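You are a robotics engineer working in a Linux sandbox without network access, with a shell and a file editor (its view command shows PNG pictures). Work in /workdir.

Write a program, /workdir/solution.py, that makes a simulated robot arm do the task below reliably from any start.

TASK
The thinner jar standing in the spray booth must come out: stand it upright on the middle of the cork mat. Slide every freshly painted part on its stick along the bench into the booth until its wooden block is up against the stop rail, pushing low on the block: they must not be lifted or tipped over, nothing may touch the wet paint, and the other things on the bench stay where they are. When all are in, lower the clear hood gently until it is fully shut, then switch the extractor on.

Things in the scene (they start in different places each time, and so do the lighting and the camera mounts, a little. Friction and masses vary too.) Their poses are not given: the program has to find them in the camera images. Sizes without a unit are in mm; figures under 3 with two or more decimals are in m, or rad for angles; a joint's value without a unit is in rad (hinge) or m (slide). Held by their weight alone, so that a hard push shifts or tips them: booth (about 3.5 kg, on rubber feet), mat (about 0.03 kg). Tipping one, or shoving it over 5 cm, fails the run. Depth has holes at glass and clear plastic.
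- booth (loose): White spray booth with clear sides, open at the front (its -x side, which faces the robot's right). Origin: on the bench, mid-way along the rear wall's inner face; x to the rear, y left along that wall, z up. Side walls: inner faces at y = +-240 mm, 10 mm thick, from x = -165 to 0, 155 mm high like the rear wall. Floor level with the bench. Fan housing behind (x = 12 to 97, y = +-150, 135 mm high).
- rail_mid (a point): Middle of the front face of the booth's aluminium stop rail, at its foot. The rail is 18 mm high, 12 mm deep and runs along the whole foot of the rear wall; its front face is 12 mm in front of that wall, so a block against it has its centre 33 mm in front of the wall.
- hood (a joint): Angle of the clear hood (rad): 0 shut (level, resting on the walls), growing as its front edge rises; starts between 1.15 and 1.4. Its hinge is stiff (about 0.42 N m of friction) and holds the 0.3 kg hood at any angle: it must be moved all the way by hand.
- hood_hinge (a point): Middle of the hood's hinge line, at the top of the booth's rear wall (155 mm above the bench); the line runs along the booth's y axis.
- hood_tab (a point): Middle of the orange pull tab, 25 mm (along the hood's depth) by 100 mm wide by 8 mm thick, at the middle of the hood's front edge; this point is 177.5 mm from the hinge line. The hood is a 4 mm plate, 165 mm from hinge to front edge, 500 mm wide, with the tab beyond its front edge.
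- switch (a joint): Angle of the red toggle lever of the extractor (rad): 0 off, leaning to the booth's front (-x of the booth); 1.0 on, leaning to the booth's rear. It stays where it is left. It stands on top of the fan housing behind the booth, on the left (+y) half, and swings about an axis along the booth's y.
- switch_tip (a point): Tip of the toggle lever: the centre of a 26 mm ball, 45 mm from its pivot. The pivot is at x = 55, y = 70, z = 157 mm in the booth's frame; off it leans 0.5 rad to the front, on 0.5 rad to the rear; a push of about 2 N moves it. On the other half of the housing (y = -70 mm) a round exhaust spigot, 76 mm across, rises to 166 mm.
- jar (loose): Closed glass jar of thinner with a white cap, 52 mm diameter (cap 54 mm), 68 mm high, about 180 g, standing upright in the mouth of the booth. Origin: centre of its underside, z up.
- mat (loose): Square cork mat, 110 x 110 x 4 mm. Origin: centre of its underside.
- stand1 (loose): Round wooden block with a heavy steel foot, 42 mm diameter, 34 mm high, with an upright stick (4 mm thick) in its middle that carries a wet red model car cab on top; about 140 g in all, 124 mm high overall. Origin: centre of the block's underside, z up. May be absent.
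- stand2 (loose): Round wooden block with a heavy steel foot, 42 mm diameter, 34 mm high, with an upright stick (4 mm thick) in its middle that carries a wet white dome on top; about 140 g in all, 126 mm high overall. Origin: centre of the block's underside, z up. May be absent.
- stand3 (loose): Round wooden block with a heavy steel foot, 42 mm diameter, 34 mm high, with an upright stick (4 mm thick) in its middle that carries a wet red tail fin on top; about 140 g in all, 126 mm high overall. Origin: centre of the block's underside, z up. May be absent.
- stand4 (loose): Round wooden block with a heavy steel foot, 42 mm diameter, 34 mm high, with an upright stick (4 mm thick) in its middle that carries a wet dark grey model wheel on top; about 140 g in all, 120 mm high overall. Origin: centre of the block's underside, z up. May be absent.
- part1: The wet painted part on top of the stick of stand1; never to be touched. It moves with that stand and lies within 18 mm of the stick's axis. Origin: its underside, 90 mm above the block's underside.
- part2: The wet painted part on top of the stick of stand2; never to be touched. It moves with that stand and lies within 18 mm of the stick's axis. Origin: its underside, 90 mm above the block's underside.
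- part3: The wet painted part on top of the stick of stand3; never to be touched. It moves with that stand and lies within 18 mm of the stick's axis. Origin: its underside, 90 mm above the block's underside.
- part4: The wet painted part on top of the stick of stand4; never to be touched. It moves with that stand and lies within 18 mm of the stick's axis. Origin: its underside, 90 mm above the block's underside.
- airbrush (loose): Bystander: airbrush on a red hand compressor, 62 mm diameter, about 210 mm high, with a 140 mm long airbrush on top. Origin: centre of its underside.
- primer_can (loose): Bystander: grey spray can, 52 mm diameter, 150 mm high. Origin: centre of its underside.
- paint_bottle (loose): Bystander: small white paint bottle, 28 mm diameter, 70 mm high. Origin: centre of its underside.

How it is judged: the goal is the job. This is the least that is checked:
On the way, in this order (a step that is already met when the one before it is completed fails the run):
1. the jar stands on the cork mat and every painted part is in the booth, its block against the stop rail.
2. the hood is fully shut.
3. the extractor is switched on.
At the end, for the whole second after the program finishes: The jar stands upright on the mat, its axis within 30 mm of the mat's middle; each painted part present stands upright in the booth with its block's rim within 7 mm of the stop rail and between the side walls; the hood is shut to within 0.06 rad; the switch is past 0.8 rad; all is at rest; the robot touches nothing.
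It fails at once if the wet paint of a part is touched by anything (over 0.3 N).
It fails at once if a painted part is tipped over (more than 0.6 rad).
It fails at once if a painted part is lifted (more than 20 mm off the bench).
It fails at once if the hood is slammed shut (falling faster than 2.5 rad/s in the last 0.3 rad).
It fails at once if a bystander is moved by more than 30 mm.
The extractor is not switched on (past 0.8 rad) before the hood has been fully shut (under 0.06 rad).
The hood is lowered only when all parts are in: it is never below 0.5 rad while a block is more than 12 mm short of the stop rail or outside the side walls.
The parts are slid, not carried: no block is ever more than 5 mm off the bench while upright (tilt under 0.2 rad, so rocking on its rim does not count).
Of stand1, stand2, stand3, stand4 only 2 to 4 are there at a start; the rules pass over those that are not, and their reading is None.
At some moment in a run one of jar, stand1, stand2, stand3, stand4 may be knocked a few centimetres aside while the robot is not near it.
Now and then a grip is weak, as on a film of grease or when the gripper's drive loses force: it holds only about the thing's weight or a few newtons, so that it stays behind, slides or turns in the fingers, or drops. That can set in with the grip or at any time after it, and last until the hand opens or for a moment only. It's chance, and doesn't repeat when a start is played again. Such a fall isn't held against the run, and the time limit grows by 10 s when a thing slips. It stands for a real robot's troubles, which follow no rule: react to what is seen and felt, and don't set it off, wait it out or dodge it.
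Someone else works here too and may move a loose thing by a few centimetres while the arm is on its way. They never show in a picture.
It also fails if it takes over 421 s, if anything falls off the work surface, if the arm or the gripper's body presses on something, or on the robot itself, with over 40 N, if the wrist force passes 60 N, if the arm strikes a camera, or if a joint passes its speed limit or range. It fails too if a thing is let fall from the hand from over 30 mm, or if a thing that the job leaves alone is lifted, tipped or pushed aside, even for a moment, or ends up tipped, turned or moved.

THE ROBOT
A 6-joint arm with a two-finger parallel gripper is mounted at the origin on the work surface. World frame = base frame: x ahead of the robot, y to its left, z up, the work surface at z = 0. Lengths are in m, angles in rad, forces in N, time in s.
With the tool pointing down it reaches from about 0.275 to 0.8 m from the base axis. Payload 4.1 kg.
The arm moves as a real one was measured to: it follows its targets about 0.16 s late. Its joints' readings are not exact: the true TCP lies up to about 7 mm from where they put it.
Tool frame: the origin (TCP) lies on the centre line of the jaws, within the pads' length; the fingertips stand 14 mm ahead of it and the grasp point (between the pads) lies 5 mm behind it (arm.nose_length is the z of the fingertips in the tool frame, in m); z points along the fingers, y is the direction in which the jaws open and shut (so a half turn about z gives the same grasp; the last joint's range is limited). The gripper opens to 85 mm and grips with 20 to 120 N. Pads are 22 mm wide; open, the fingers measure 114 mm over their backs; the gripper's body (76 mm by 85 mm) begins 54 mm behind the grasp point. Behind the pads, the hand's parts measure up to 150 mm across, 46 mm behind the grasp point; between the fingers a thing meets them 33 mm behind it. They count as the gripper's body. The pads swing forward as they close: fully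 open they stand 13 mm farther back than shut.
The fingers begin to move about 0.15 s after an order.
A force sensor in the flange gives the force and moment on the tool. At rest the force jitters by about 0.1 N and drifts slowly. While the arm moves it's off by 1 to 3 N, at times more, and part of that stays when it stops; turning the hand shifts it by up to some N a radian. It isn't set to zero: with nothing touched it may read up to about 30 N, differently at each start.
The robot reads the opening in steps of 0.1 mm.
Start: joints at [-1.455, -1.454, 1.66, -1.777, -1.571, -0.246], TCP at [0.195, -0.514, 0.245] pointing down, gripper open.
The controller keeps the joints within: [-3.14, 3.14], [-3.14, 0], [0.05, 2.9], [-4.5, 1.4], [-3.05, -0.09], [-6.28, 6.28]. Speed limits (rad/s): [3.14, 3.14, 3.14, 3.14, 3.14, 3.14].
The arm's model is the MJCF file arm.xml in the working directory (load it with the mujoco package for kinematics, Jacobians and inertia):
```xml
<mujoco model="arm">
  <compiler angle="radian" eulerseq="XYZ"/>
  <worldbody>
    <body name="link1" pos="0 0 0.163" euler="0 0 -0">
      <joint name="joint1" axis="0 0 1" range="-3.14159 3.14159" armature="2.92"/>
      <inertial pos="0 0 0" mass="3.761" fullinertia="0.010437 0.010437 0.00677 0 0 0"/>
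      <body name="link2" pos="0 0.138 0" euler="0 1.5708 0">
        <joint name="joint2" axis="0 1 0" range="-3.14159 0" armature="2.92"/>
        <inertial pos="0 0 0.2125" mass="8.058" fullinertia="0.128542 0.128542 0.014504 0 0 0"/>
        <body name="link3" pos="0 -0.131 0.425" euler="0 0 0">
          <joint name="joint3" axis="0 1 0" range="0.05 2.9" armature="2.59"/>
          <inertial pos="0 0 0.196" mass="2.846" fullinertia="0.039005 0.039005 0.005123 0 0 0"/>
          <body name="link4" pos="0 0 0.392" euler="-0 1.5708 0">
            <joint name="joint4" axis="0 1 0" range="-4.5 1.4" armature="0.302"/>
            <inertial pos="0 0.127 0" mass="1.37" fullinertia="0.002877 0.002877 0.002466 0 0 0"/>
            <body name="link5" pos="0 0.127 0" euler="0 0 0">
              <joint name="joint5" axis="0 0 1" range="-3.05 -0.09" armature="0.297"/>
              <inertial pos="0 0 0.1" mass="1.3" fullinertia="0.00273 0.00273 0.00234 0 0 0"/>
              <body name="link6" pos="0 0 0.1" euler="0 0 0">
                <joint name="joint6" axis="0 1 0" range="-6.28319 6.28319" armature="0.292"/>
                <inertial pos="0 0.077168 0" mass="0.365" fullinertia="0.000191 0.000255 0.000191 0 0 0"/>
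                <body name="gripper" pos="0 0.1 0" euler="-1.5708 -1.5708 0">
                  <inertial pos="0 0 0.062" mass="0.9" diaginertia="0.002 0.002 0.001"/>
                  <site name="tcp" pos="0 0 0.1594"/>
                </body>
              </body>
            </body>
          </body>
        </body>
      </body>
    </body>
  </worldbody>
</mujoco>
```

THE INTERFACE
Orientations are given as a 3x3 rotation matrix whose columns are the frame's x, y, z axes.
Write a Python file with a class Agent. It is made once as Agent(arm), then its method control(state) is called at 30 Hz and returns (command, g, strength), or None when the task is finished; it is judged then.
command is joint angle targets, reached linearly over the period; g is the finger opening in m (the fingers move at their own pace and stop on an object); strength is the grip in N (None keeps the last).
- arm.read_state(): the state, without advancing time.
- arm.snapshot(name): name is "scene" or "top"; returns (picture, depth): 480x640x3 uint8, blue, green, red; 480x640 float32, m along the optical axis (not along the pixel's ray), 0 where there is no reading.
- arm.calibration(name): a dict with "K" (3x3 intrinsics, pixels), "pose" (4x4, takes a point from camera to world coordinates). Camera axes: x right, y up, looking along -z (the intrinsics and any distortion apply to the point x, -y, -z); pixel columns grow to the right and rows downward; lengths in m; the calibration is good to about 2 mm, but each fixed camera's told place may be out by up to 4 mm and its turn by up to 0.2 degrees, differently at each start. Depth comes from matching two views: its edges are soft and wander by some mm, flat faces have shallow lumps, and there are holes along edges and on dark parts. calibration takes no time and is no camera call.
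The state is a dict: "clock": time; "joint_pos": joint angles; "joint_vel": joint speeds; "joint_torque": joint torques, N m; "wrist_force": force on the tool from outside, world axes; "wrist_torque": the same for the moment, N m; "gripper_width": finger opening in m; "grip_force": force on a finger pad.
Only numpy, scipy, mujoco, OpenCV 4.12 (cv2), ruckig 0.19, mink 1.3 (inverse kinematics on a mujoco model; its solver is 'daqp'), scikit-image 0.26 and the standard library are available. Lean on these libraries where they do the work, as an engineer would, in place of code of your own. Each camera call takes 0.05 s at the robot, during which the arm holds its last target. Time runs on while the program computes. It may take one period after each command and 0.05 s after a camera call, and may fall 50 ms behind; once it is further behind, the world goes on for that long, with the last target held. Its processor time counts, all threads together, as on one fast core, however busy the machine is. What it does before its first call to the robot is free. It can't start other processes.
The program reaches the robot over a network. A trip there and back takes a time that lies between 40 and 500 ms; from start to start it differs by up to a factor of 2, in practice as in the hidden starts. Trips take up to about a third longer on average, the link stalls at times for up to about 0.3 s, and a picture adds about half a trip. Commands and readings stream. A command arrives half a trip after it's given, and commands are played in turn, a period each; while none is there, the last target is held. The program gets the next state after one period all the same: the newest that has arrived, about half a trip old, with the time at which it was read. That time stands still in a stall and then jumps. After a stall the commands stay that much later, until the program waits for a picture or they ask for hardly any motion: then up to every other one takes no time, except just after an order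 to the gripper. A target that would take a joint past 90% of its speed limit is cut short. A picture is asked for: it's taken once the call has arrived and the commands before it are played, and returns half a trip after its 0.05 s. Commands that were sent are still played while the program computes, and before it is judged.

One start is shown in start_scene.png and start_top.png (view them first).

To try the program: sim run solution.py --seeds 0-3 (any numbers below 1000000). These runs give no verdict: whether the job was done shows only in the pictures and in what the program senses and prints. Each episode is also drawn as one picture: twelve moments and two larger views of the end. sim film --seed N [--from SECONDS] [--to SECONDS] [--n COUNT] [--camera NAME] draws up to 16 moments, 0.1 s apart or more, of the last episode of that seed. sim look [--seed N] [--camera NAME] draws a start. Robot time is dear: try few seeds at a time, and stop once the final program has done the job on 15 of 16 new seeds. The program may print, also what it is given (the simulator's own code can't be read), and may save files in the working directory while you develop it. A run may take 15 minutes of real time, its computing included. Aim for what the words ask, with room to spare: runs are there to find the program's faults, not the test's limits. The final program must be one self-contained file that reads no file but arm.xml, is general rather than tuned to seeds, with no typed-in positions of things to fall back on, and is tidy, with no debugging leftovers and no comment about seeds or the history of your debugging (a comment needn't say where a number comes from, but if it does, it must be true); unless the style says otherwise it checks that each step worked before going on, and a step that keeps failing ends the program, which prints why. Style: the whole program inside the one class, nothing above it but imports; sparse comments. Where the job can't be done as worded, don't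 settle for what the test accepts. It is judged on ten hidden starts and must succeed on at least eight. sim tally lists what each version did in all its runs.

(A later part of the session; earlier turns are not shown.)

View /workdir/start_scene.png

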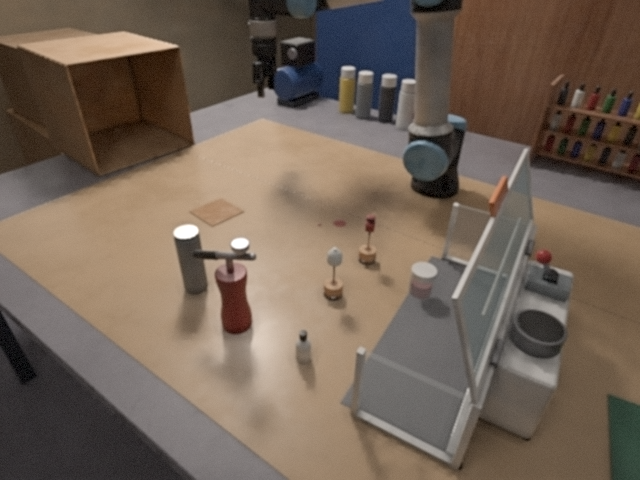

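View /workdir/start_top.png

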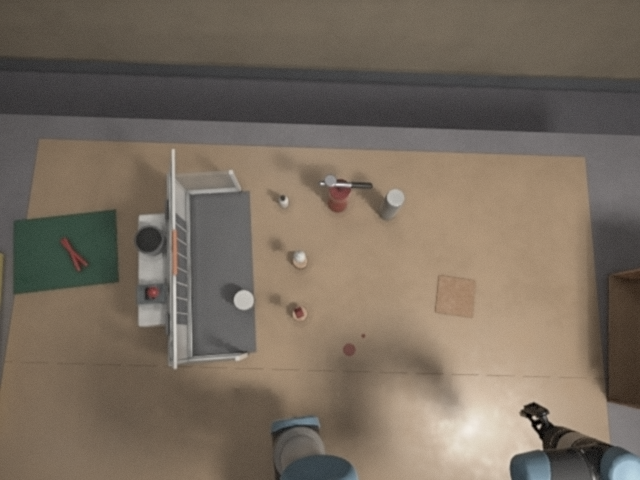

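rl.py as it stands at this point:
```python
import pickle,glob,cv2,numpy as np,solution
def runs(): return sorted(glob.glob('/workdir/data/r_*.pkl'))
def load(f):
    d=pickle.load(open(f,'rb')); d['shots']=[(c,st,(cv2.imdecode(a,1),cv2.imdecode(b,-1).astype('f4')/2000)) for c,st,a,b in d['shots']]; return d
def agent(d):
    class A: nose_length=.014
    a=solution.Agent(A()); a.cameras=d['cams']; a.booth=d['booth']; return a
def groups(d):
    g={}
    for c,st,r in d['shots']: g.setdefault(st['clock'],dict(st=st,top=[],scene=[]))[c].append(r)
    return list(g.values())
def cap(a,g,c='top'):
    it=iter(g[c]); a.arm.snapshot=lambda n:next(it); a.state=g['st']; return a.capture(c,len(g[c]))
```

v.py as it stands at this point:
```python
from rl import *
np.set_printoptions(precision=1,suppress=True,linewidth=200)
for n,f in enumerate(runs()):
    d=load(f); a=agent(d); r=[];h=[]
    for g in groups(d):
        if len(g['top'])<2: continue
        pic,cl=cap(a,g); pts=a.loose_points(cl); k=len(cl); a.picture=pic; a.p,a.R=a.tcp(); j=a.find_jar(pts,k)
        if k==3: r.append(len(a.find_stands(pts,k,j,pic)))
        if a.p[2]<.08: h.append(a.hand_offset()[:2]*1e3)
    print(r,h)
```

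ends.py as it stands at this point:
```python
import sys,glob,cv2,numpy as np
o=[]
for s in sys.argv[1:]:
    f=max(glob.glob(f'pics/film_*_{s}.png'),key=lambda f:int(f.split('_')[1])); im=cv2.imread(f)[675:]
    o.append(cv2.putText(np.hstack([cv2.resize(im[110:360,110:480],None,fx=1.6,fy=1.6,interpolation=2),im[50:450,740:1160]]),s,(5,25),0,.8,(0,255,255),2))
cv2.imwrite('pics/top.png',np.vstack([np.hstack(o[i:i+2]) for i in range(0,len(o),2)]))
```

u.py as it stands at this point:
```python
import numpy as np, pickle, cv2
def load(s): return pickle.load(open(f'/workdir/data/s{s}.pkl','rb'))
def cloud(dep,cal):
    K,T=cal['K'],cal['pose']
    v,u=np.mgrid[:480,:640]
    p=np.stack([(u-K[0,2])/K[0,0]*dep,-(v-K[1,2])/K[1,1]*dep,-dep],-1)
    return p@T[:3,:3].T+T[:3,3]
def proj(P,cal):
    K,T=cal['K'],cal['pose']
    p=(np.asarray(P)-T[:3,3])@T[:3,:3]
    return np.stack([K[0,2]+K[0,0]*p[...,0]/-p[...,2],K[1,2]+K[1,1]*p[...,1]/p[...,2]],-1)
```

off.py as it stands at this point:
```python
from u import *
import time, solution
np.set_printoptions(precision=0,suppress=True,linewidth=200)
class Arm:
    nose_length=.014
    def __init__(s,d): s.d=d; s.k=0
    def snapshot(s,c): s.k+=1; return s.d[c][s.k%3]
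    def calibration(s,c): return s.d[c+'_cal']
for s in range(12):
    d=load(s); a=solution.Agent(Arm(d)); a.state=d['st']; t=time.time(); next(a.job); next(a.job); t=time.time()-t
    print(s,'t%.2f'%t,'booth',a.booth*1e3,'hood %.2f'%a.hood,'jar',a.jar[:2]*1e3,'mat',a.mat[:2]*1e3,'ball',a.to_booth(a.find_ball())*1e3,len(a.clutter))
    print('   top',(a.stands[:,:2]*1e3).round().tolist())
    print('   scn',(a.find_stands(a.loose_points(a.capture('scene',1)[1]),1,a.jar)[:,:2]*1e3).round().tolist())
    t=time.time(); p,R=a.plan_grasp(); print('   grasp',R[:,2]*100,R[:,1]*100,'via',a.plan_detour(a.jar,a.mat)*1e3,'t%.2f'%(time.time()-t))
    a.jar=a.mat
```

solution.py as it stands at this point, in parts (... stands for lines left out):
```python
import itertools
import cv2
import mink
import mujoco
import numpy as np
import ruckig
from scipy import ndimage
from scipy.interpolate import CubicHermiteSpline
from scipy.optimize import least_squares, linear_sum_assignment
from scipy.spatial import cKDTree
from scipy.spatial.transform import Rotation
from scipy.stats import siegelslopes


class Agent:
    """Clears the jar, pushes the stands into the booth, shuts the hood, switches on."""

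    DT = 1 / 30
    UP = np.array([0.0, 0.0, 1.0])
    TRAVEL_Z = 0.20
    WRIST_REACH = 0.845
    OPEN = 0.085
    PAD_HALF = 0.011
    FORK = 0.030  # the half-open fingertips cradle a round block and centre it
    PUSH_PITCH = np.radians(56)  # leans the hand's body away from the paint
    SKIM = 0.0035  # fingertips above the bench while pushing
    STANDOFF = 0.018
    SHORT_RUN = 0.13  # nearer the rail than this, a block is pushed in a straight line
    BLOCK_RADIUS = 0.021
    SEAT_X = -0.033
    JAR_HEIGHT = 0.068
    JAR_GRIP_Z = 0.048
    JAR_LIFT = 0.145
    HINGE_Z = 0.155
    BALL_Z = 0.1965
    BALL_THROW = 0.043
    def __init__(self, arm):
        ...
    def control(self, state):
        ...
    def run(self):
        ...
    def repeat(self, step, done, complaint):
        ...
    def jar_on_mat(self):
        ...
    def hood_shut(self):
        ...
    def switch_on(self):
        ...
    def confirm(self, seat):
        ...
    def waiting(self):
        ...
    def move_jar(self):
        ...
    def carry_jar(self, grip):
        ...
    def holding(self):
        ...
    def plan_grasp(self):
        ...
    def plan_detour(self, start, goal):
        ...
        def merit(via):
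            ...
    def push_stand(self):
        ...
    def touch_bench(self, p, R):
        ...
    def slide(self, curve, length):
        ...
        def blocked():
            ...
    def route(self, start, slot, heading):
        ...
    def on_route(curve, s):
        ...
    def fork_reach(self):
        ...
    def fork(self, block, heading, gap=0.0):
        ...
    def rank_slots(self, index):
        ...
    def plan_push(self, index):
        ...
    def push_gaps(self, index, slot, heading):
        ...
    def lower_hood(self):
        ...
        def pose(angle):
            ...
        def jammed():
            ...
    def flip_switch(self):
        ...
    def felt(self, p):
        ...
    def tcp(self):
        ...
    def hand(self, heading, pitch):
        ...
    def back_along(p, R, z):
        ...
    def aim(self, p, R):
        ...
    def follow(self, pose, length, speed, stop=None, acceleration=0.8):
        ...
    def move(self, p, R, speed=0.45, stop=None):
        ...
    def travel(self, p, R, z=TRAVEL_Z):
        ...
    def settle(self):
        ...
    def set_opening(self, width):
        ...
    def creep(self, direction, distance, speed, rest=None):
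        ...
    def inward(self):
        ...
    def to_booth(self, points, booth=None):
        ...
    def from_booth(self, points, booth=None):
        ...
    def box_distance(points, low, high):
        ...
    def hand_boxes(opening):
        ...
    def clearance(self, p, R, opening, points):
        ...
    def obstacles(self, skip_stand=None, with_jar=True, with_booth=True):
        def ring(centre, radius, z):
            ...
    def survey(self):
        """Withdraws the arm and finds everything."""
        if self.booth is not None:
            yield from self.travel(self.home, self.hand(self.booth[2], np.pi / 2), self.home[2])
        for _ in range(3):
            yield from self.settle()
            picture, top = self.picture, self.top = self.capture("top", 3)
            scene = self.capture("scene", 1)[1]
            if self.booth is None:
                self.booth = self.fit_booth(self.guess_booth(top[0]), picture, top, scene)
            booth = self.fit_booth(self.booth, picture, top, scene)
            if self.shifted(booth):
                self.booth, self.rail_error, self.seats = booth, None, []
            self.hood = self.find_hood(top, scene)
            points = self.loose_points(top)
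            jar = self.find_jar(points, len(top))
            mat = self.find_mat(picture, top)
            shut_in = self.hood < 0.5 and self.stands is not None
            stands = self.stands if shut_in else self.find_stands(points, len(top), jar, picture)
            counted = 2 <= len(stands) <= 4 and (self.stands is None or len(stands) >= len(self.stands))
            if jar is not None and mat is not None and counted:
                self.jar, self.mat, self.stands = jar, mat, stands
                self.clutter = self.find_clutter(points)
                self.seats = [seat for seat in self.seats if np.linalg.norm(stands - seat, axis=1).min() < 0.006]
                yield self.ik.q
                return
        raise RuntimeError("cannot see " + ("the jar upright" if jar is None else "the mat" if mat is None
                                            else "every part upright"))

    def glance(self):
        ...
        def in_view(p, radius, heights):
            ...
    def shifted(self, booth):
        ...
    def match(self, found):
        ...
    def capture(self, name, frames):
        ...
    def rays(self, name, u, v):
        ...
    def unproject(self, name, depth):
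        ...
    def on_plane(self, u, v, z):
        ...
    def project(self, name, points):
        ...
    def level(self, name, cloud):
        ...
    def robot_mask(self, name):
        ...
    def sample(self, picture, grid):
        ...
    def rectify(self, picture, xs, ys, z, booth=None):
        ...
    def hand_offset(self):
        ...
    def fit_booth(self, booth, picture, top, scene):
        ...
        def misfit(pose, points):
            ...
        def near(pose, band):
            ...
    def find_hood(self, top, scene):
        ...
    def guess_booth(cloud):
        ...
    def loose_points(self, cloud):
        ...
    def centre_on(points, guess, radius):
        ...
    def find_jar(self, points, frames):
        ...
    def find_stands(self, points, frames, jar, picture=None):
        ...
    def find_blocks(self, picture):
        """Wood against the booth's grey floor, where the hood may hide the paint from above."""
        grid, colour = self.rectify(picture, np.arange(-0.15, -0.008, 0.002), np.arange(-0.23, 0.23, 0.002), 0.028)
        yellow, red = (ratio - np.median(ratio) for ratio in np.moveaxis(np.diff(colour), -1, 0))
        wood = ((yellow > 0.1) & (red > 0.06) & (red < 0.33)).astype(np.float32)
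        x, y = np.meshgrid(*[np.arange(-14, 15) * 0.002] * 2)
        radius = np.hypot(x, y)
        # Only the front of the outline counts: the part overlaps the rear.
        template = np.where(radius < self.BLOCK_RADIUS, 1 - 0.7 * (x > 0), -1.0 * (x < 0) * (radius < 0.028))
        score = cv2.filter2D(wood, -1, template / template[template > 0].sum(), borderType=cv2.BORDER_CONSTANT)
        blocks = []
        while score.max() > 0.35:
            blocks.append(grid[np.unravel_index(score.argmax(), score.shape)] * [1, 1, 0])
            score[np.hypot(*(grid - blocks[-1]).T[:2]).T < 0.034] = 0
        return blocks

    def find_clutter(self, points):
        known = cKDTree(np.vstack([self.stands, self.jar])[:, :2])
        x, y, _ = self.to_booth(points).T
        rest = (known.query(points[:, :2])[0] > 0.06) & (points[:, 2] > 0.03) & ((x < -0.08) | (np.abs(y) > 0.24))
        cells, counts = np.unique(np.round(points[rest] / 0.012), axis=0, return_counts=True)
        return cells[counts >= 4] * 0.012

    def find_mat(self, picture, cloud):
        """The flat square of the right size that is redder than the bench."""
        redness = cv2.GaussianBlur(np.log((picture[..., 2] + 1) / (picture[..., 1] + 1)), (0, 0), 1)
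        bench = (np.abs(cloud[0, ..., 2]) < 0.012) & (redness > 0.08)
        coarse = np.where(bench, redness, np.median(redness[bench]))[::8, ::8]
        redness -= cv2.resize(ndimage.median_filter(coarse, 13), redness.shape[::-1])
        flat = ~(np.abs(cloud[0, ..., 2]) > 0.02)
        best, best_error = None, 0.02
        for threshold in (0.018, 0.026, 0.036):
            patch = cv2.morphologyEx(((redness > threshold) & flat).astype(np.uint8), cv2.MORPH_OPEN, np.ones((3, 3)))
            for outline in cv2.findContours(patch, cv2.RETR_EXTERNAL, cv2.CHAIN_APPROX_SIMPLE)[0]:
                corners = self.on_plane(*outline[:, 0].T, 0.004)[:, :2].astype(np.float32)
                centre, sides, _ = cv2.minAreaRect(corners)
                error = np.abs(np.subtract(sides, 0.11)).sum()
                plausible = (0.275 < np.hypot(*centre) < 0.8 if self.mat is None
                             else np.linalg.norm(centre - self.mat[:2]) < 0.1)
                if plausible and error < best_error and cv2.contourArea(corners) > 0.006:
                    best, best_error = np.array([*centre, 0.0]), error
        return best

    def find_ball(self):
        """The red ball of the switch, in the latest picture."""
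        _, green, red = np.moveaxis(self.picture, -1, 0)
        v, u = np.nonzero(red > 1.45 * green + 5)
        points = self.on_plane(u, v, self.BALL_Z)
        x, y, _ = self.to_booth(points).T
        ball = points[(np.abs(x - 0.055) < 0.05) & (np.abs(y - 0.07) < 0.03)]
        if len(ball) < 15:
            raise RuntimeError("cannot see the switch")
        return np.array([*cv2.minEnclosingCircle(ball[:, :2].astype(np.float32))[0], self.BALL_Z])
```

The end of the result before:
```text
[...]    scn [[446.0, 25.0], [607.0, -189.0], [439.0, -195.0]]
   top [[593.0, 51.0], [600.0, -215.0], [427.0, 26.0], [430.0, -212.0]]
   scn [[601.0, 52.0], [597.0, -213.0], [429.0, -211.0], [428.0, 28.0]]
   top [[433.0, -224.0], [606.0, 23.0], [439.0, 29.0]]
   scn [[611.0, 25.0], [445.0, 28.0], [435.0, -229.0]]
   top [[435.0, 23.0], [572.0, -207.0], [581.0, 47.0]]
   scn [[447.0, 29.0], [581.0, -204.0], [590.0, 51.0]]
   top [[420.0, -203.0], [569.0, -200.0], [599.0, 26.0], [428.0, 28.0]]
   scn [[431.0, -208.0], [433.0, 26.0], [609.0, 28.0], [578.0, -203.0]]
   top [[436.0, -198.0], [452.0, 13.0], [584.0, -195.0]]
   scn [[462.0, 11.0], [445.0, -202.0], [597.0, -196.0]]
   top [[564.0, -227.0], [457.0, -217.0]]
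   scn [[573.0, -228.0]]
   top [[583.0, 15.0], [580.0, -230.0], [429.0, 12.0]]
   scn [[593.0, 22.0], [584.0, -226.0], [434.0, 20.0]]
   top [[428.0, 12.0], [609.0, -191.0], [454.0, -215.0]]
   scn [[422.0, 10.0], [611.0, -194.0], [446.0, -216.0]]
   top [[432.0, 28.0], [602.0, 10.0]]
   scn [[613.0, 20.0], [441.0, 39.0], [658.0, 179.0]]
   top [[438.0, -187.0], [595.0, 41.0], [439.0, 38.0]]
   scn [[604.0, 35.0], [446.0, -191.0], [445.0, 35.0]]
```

```bash
cd /workdir; sed -i 's/np.arange(-0.23, 0.23, 0.002), 0.028)/np.arange(-0.23, 0.23, 0.002), 0.018)/' solution.py; awk 'length>120' solution.py
cat > v.py <<'E'
from rl import *
np.set_printoptions(precision=0,suppress=True,linewidth=200)
for f in runs():
    d=load(f); a=agent(d)
    for g in [g for g in groups(d) if len(g['top'])==3][-4:-2]:
        pic,cl=cap(a,g); b=a.fit_booth(a.booth,pic,cl,cl[:0]); B=np.array(a.find_blocks(pic)); print(a.to_booth(B,b)[:,0]*1e3,a.to_booth(B)[:,1]*1e3)
E
python v.py; sim run solution.py --seeds 200-207 | grep -v drawn; python ends.py $(seq 200 207)
```

View /workdir/pics/top.png

```text
[-35.] [110.]
[-34. -34.] [-54. 110.]
[-29. -31. -31.] [ 70. 144. -34.]
[-29. -31. -31. -29.] [-108.   72.  144.  -34.]
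[-33. -34.] [-56. 138.]
[-33. -33. -31.] [-56.  48. 136.]
[-33. -33. -33.] [132.  42. -46.]
[-33. -34. -33. -33.] [ 132. -136.   42.  -46.]
seed 200: ran (221.95 s, 1.3 s of it while the program computed)
  peaks (forces smoothed over 0.04 s; joint_speed as a share of its limit): {'wrist_N': 21.36, 'joint_speed': 0.46}
  printed:
    Done at 220 s with 4 parts in the booth.
seed 201: ran (184.33 s, 1.27 s of it while the program computed)
  peaks (forces smoothed over 0.04 s; joint_speed as a share of its limit): {'wrist_N': 18.04, 'joint_speed': 0.43}; upsets: ['stand3 knocked at 11.5 s']
  printed:
    Done at 183 s with 3 parts in the booth.
seed 202: ran (194.31 s, 1.05 s of it while the program computed)
  peaks (forces smoothed over 0.04 s; joint_speed as a share of its limit): {'wrist_N': 20.29, 'joint_speed': 0.43}; upsets: ['jar knocked at 39.6 s']
  printed:
    Done at 193 s with 2 parts in the booth.
seed 203: ran (180.67 s, 1.26 s of it while the program computed)
  peaks (forces smoothed over 0.04 s; joint_speed as a share of its limit): {'wrist_N': 16.48, 'joint_speed': 0.46}; upsets: ['stand3 knocked at 15.7 s', 'mat was moved 23 mm at 21.1 s']
  printed:
    Done at 179 s with 3 parts in the booth.
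seed 204: ran (216.02 s, 1.15 s of it while the program computed)
  peaks (forces smoothed over 0.04 s; joint_speed as a share of its limit): {'wrist_N': 13.56, 'joint_speed': 0.44}; upsets: ['jar knocked at 37.9 s']
  printed:
    Done at 215 s with 3 parts in the booth.
seed 205: ran (182.16 s, 0.99 s of it while the program computed)
  peaks (forces smoothed over 0.04 s; joint_speed as a share of its limit): {'wrist_N': 16.83, 'joint_speed': 0.43}; upsets: ['mat was moved 21 mm at 20.6 s', 'jar knocked at 37.5 s']
  printed:
    Done at 181 s with 2 parts in the booth.
seed 206: ran (93.44 s, 0.97 s of it while the program computed)
  peaks (forces smoothed over 0.04 s; joint_speed as a share of its limit): {'wrist_N': 16.35, 'joint_speed': 0.42}; upsets: ['mat was moved 22 mm at 22.7 s', 'stand2 knocked at 65.2 s']
  printed:
    Stopped at 90 s: cannot see the mat
seed 207: ran (212.06 s, 1.26 s of it while the program computed)
  peaks (forces smoothed over 0.04 s; joint_speed as a share of its limit): {'wrist_N': 15.76, 'joint_speed': 0.43}; upsets: ['mat was moved 16 mm at 44.9 s', 'stand3 knocked at 49.1 s']
  printed:
    The jar is not in the hand; looking again.
    Done at 211 s with 3 parts in the booth.
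8 run
```

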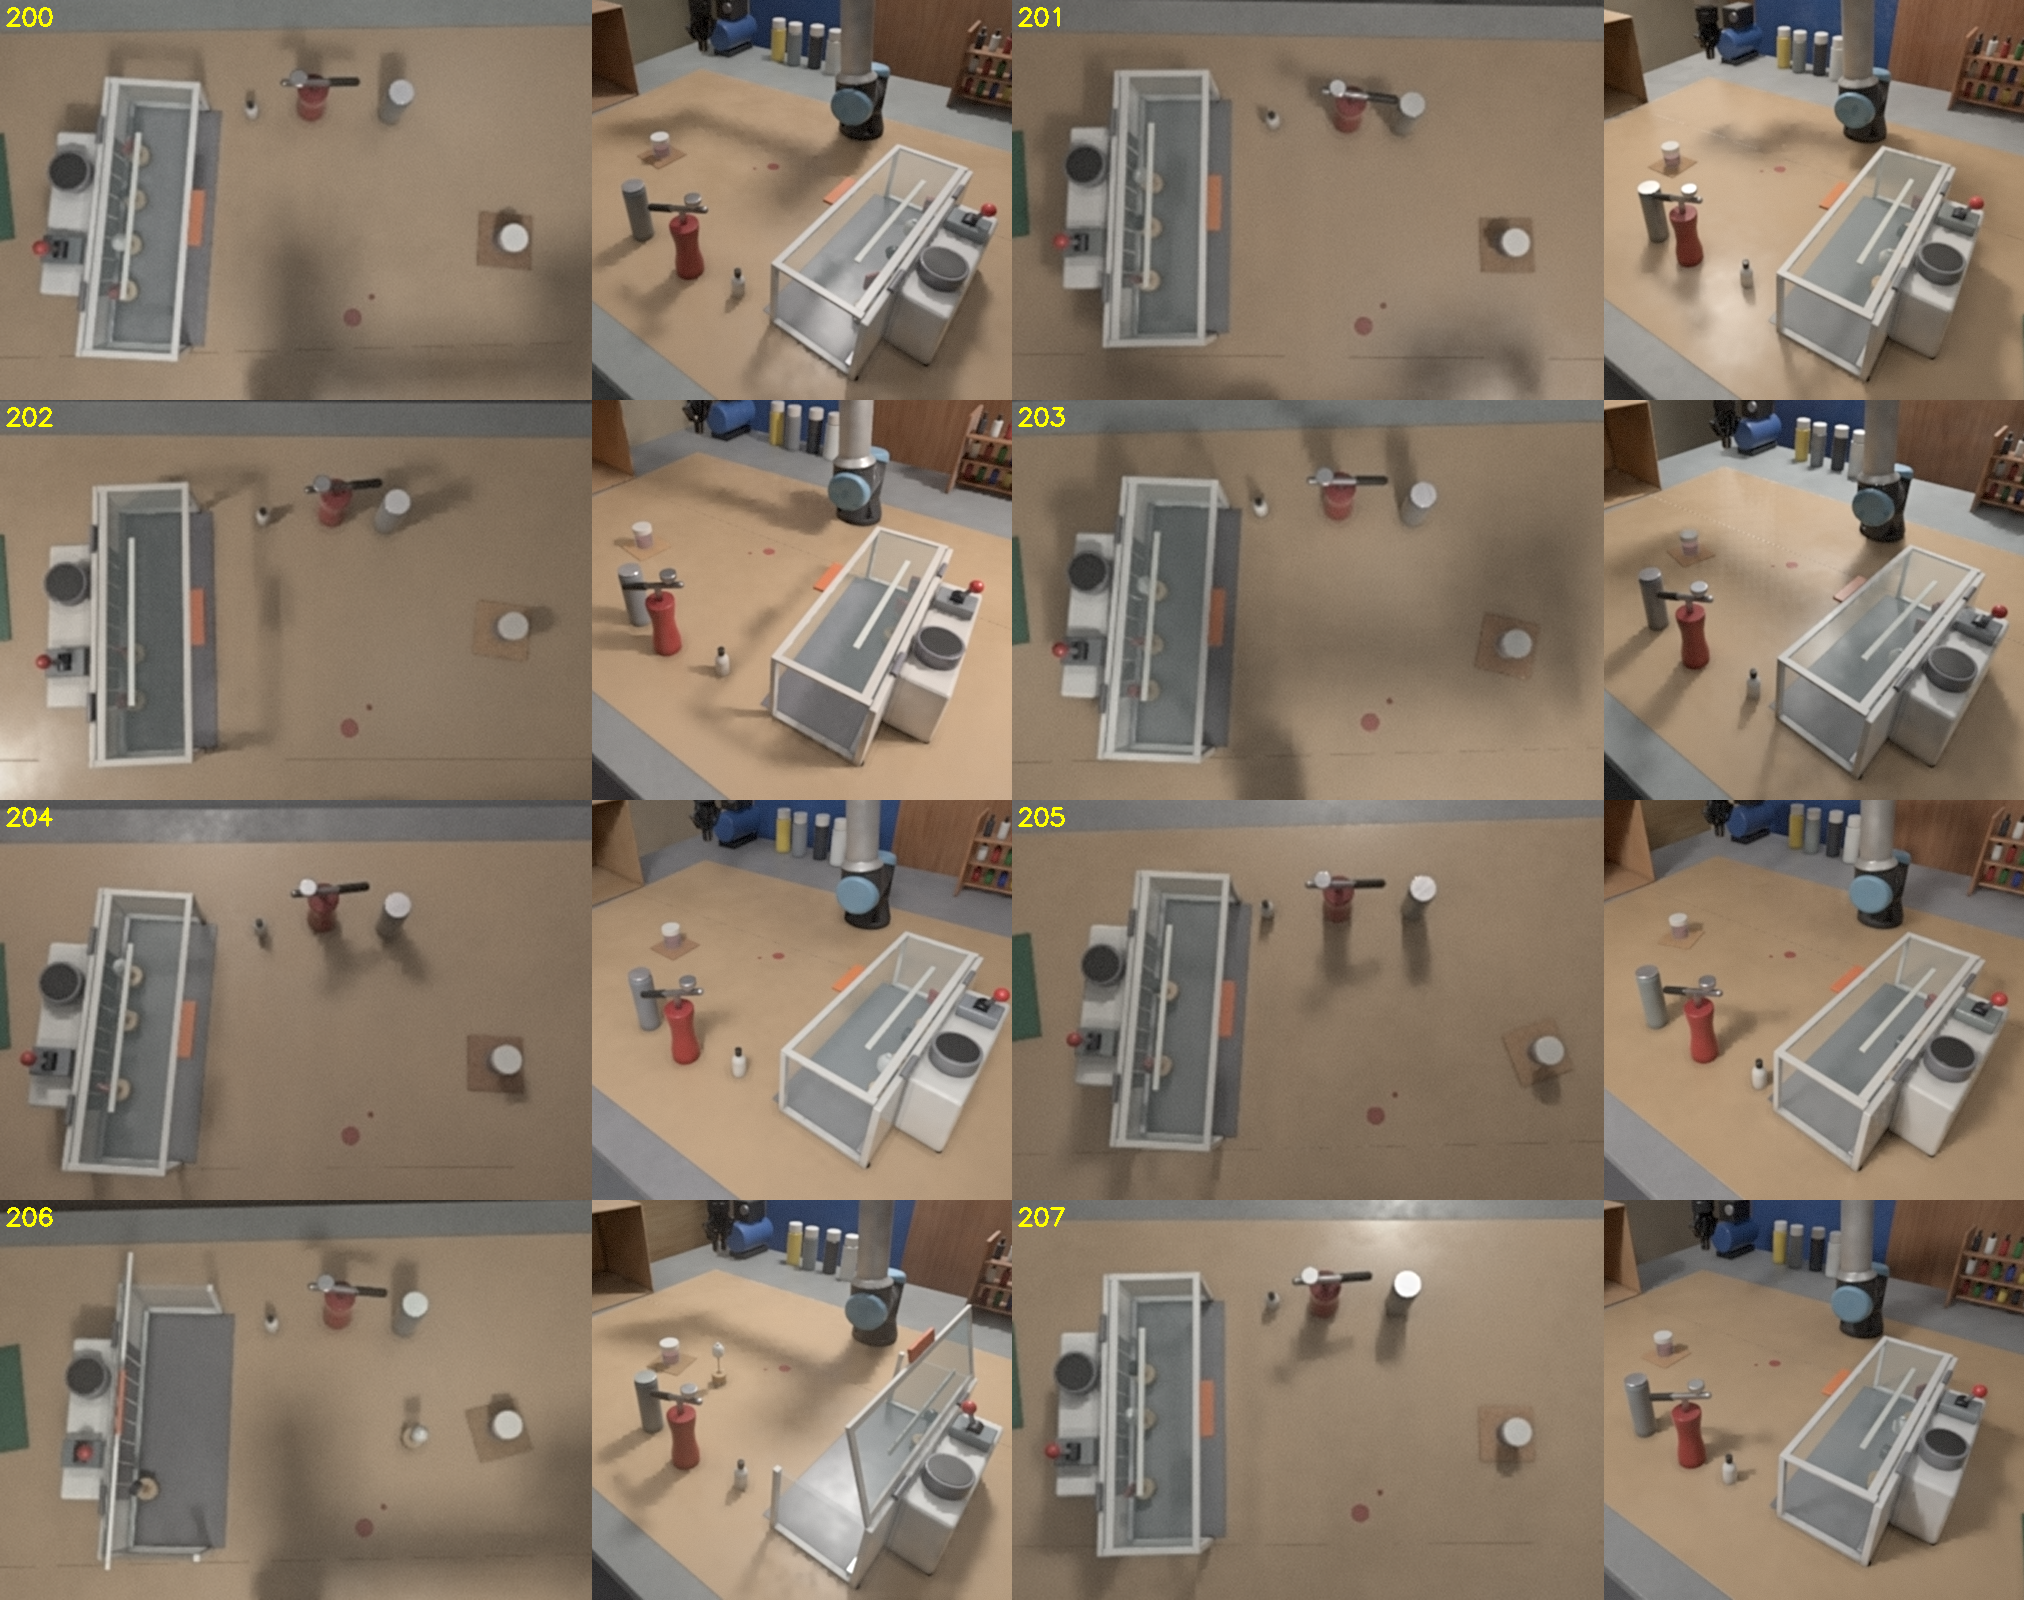

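```bash
cd /workdir; cat > inj.py <<'E'
    def push_stand(s):
        yield from s.survey()
        raise RuntimeError('enough')
E
cat solution.py tail.py inj.py > dev.py; sim run dev.py --seeds 206-207 | grep -v drawn
cat > v.py <<'E'
from rl import *
out=[]
for f in runs()[-6:]:
    d=load(f); a=agent(d); row=[]
    for g in [g for g in groups(d) if len(g['top']) in (1,3)][:4]:
        pic,cl=cap(a,g); a.mat=None; m=a.find_mat(pic,cl); print(m,end=' ')
        r=np.log((pic[...,2]+1)/(pic[...,1]+1))[220:350,400:530]; row.append(np.clip((r-np.median(r))*1500+100,0,255).astype('uint8'))
    print(); out.append(np.hstack((row*2)[:4]))
cv2.imwrite('pics/top.png',cv2.resize(np.vstack(out),None,fx=2,fy=2))
E
python v.py
```

View /workdir/pics/top.png

```text
seed 206: ran (48.88 s, 0.66 s of it while the program computed)
  peaks (forces smoothed over 0.04 s; joint_speed as a share of its limit): {'wrist_N': 3.14, 'joint_speed': 0.42}; upsets: ['mat was moved 22 mm at 22.7 s']
  printed:
    2.0 survey hood 1.25 jar-mat [ 91. 594.] st [[-539, -36], [-541, 118]]
    6.1  glance True hood 1.25 jar-mat [ 91. 596.] st [[-538, -34], [-541, 118]]
      creep [ 0.  0. -1.] False 20.0 of 20 mm, 5.9 s w 85.0
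      creep [-0. -0. -1.] True 37.3 of 46 mm, 9.8 s w 53.1
    Stopped at 45 s: cannot see the mat
seed 207: ran (45.88 s, 0.57 s of it while the program computed)
  peaks (forces smoothed over 0.04 s; joint_speed as a share of its limit): {'wrist_N': 19.73, 'joint_speed': 0.43}; upsets: ['mat was moved 16 mm at 21.2 s']
  printed:
    1.9 survey hood 1.40 jar-mat [ 61. 600.] st [[-331, -23], [-548, -26], [-550, 119]]
    5.8  glance True hood 1.40 jar-mat [ 59. 600.] st [[-331, -23], [-550, -24], [-549, 117]]
      creep [-0.  0. -1.] False 20.0 of 20 mm, 5.9 s w 85.0
      creep [-0. -0. -1.] True 37.0 of 46 mm, 9.8 s w 53.1
    42.5 survey hood 1.41 jar-mat [3. 4.] st [[-331, -21], [-552, 118], [-548, -26]]
    44.3 survey hood 1.41 jar-mat [2. 3.] st [[-332, -21], [-549, -26], [-552, 118]]
    Stopped at 44 s: enough
2 run
[ 0.51838088 -0.42492801  0.        ] [ 0.51878762 -0.42477605  0.        ] [ 0.51905894 -0.42438453  0.        ] [ 0.51930195 -0.42490724  0.        ] 
[ 0.53470391 -0.43739736  0.        ] [ 0.53247702 -0.4360812   0.        ] [ 0.53393036 -0.43739963  0.        ] [ 0.53390443 -0.43710655  0.        ] 
[ 0.56380999 -0.43239117  0.        ] [ 0.56430542 -0.43348405  0.        ] [ 0.56352043 -0.43136546  0.        ] [ 0.56344271 -0.43146944  0.        ] 
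[ 0.4890064  -0.43788612  0.        ] [ 0.48901206 -0.43612608  0.        ] [ 0.49046627 -0.43811226  0.        ] [ 0.49058634 -0.43794176  0.        ] 
[ 0.49470919 -0.41996932  0.        ] [ 0.51070005 -0.41707736  0.        ] [ 0.50925601 -0.41767398  0.        ] [ 0.50927275 -0.41743767  0.        ] 
[ 0.55517238 -0.41913134  0.        ] [ 0.54734534 -0.39651793  0.        ] [ 0.54865891 -0.3968527   0.        ] [ 0.5480724  -0.39700663  0.        ]
```

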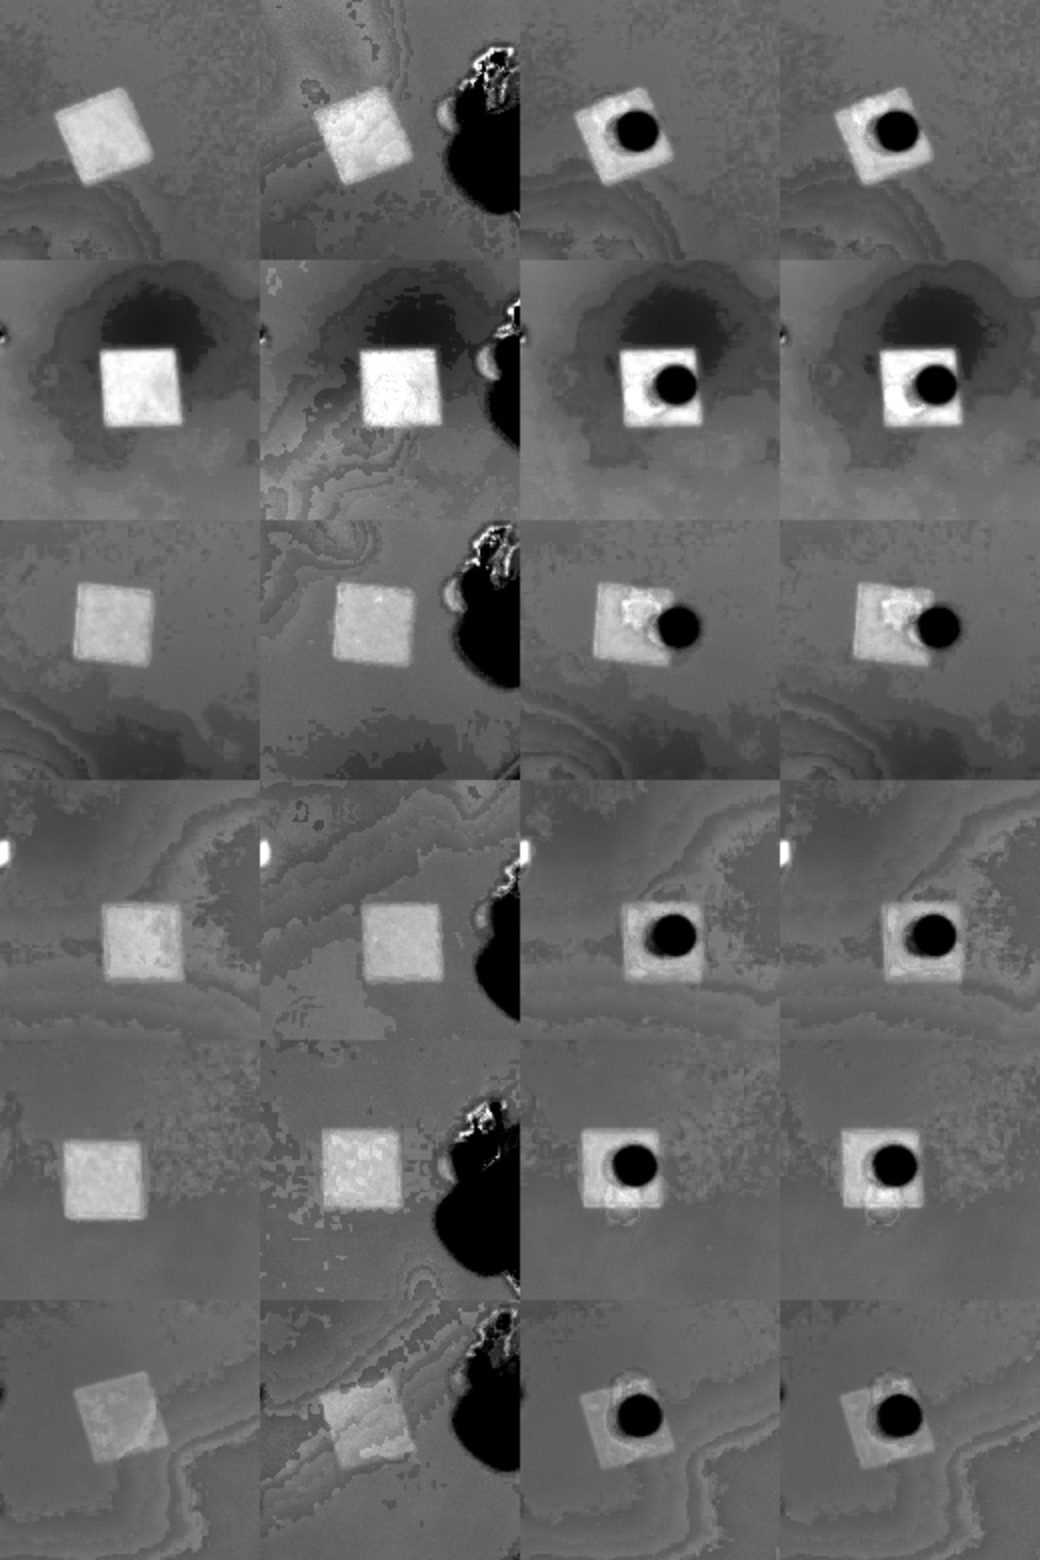

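```bash
cd /workdir; cp solution.py v10.bak; python - <<'E'
exec(open('ed.py').read())
between("    def find_mat(","    def find_ball",'''    def find_mat(self, picture, cloud):
        """The square outline in front of the booth that is redder and darker inside; None if unclear."""
        cell = 0.002
        grid, colour = self.rectify(picture, np.arange(-1.05, -0.2, cell), np.arange(-0.35, 0.35, cell), 0.004)
        cork = colour[..., 2] - 1.15 * colour[..., 1]
        slopes = [ndimage.gaussian_filter(cork, 1.3, order=order) for order in ((0, 1), (1, 0))]
        raised = ndimage.maximum_filter((cloud[0, ..., 2] > 0.025).astype(np.float32), 5)
        weight = (self.sample(raised, grid) == 0) / (np.hypot(*slopes) + 0.003)

        x, y = np.meshgrid(*[np.arange(-42, 43) * cell] * 2)
        score = 0.0
        for angle in np.radians(np.arange(0, 90, 3)):
            c, s = np.cos(angle), np.sin(angle)
            square = expit((0.055 - np.maximum(np.abs(c * x + s * y), np.abs(c * y - s * x))) / 0.0008)
            normals = np.gradient(square)[::-1]
            agreement = sum(cv2.filter2D(slope * weight, -1, normal) for slope, normal in zip(slopes, normals))
            score = np.maximum(score, agreement / np.hypot(*normals).sum())
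        if self.mat is not None:
            score[np.linalg.norm(grid - self.mat, axis=-1) > 0.1] = 0
        return grid[np.unravel_index(score.argmax(), score.shape)] * [1, 1, 0] if score.max() > 0.36 else None

''')
rep("from scipy.stats","from scipy.special import expit\nfrom scipy.stats")
rep('''            mat = self.find_mat(picture, top)
''','''            mat = self.find_mat(picture, top)
            mat = self.mat if mat is None else mat
''')
open('solution.py','w').write(s)
open('sdbg.py','w').write(s.replace("        if self.mat is not None:\n            score[","        self.sc=score.copy(); self.gr=grid\n        if self.mat is not None:\n            score["))
E
cat > v.py <<'E'
import sys,sdbg,time; sys.modules['solution']=sdbg
from rl import *
import u
def rep(a,m):
    far=np.linalg.norm(a.gr-a.gr.reshape(-1,3)[a.sc.argmax()],axis=-1)
    return '%s %.2f/%.2f/%.2f'%(m if m is None else (m[:2]*1e3).round().astype(int),a.sc.max(),a.sc[far>.015].max(),a.sc[far>.15].max())
for f in runs():
    d=load(f); a=agent(d); r=[]
    for g in [g for g in groups(d) if len(g['top']) in (1,3)][:5]:
        pic,cl=cap(a,g); a.mat=None; t=time.time(); r.append(rep(a,a.find_mat(pic,cl))); t=time.time()-t
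    print(*r,round(t,2))
exec(open('off.py').read().split('for s in range')[0].replace('from u import *',''))
for s in range(12):
    d=u.load(s); a=sdbg.Agent(Arm(d)); a.state=d['st']; next(a.job); next(a.job); m=a.mat; a.mat=None; print(rep(a,m),'| single',rep(a,a.find_mat(*a.capture('top',1))))
E
OMP_NUM_THREADS=1 python v.py
```

```text
[ 520 -425] 0.77/0.46/0.35 [ 520 -425] 0.76/0.47/0.47 [ 520 -425] 0.68/0.45/0.37 [ 520 -425] 0.68/0.45/0.35 [ 520 -425] 0.69/0.46/0.37 0.45
[ 534 -436] 0.88/0.47/0.29 [ 534 -436] 0.88/0.52/0.45 [ 534 -440] 0.81/0.46/0.29 [ 534 -438] 0.80/0.46/0.25 [ 534 -438] 0.78/0.47/0.27 0.49
[ 563 -432] 0.74/0.48/0.36 [ 565 -432] 0.74/0.46/0.46 [ 563 -432] 0.64/0.42/0.35 [ 563 -432] 0.64/0.43/0.33 [ 563 -432] 0.74/0.47/0.47 0.46
[ 489 -436] 0.75/0.44/0.37 [ 489 -436] 0.76/0.45/0.45 [ 489 -438] 0.70/0.44/0.36 [ 489 -436] 0.69/0.42/0.39 [ 489 -436] 0.70/0.44/0.37 0.45
[ 494 -419] 0.76/0.49/0.32 [ 510 -418] 0.73/0.43/0.41 [ 510 -418] 0.67/0.47/0.32 [ 510 -418] 0.66/0.45/0.32 0.45
[ 557 -418] 0.74/0.36/0.33 [ 548 -398] 0.76/0.48/0.48 [ 548 -398] 0.68/0.37/0.33 [ 548 -398] 0.67/0.35/0.33 [ 548 -398] 0.66/0.34/0.32 0.45
[ 544 -424] 0.83/0.42/0.31 | single [ 544 -424] 0.82/0.43/0.30
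[ 508 -425] 0.74/0.48/0.31 | single [ 508 -423] 0.73/0.46/0.31
[ 475 -431] 0.77/0.46/0.39 | single [ 475 -431] 0.77/0.46/0.40
[ 484 -417] 0.84/0.47/0.26 | single [ 484 -417] 0.84/0.47/0.26
[ 484 -413] 0.83/0.49/0.38 | single [ 484 -413] 0.83/0.48/0.36
[ 472 -437] 0.71/0.41/0.29 | single [ 472 -437] 0.71/0.41/0.31
[ 501 -419] 0.74/0.42/0.36 | single [ 501 -419] 0.74/0.43/0.34
[ 545 -416] 0.77/0.39/0.24 | single [ 545 -416] 0.76/0.39/0.26
[ 506 -436] 0.71/0.34/0.33 | single [ 506 -436] 0.71/0.34/0.32
[ 565 -440] 0.71/0.44/0.27 | single [ 565 -440] 0.71/0.44/0.27
[ 554 -431] 0.64/0.37/0.28 | single [ 554 -431] 0.64/0.36/0.29
[ 481 -410] 0.81/0.45/0.43 | single [ 481 -410] 0.81/0.48/0.43
```

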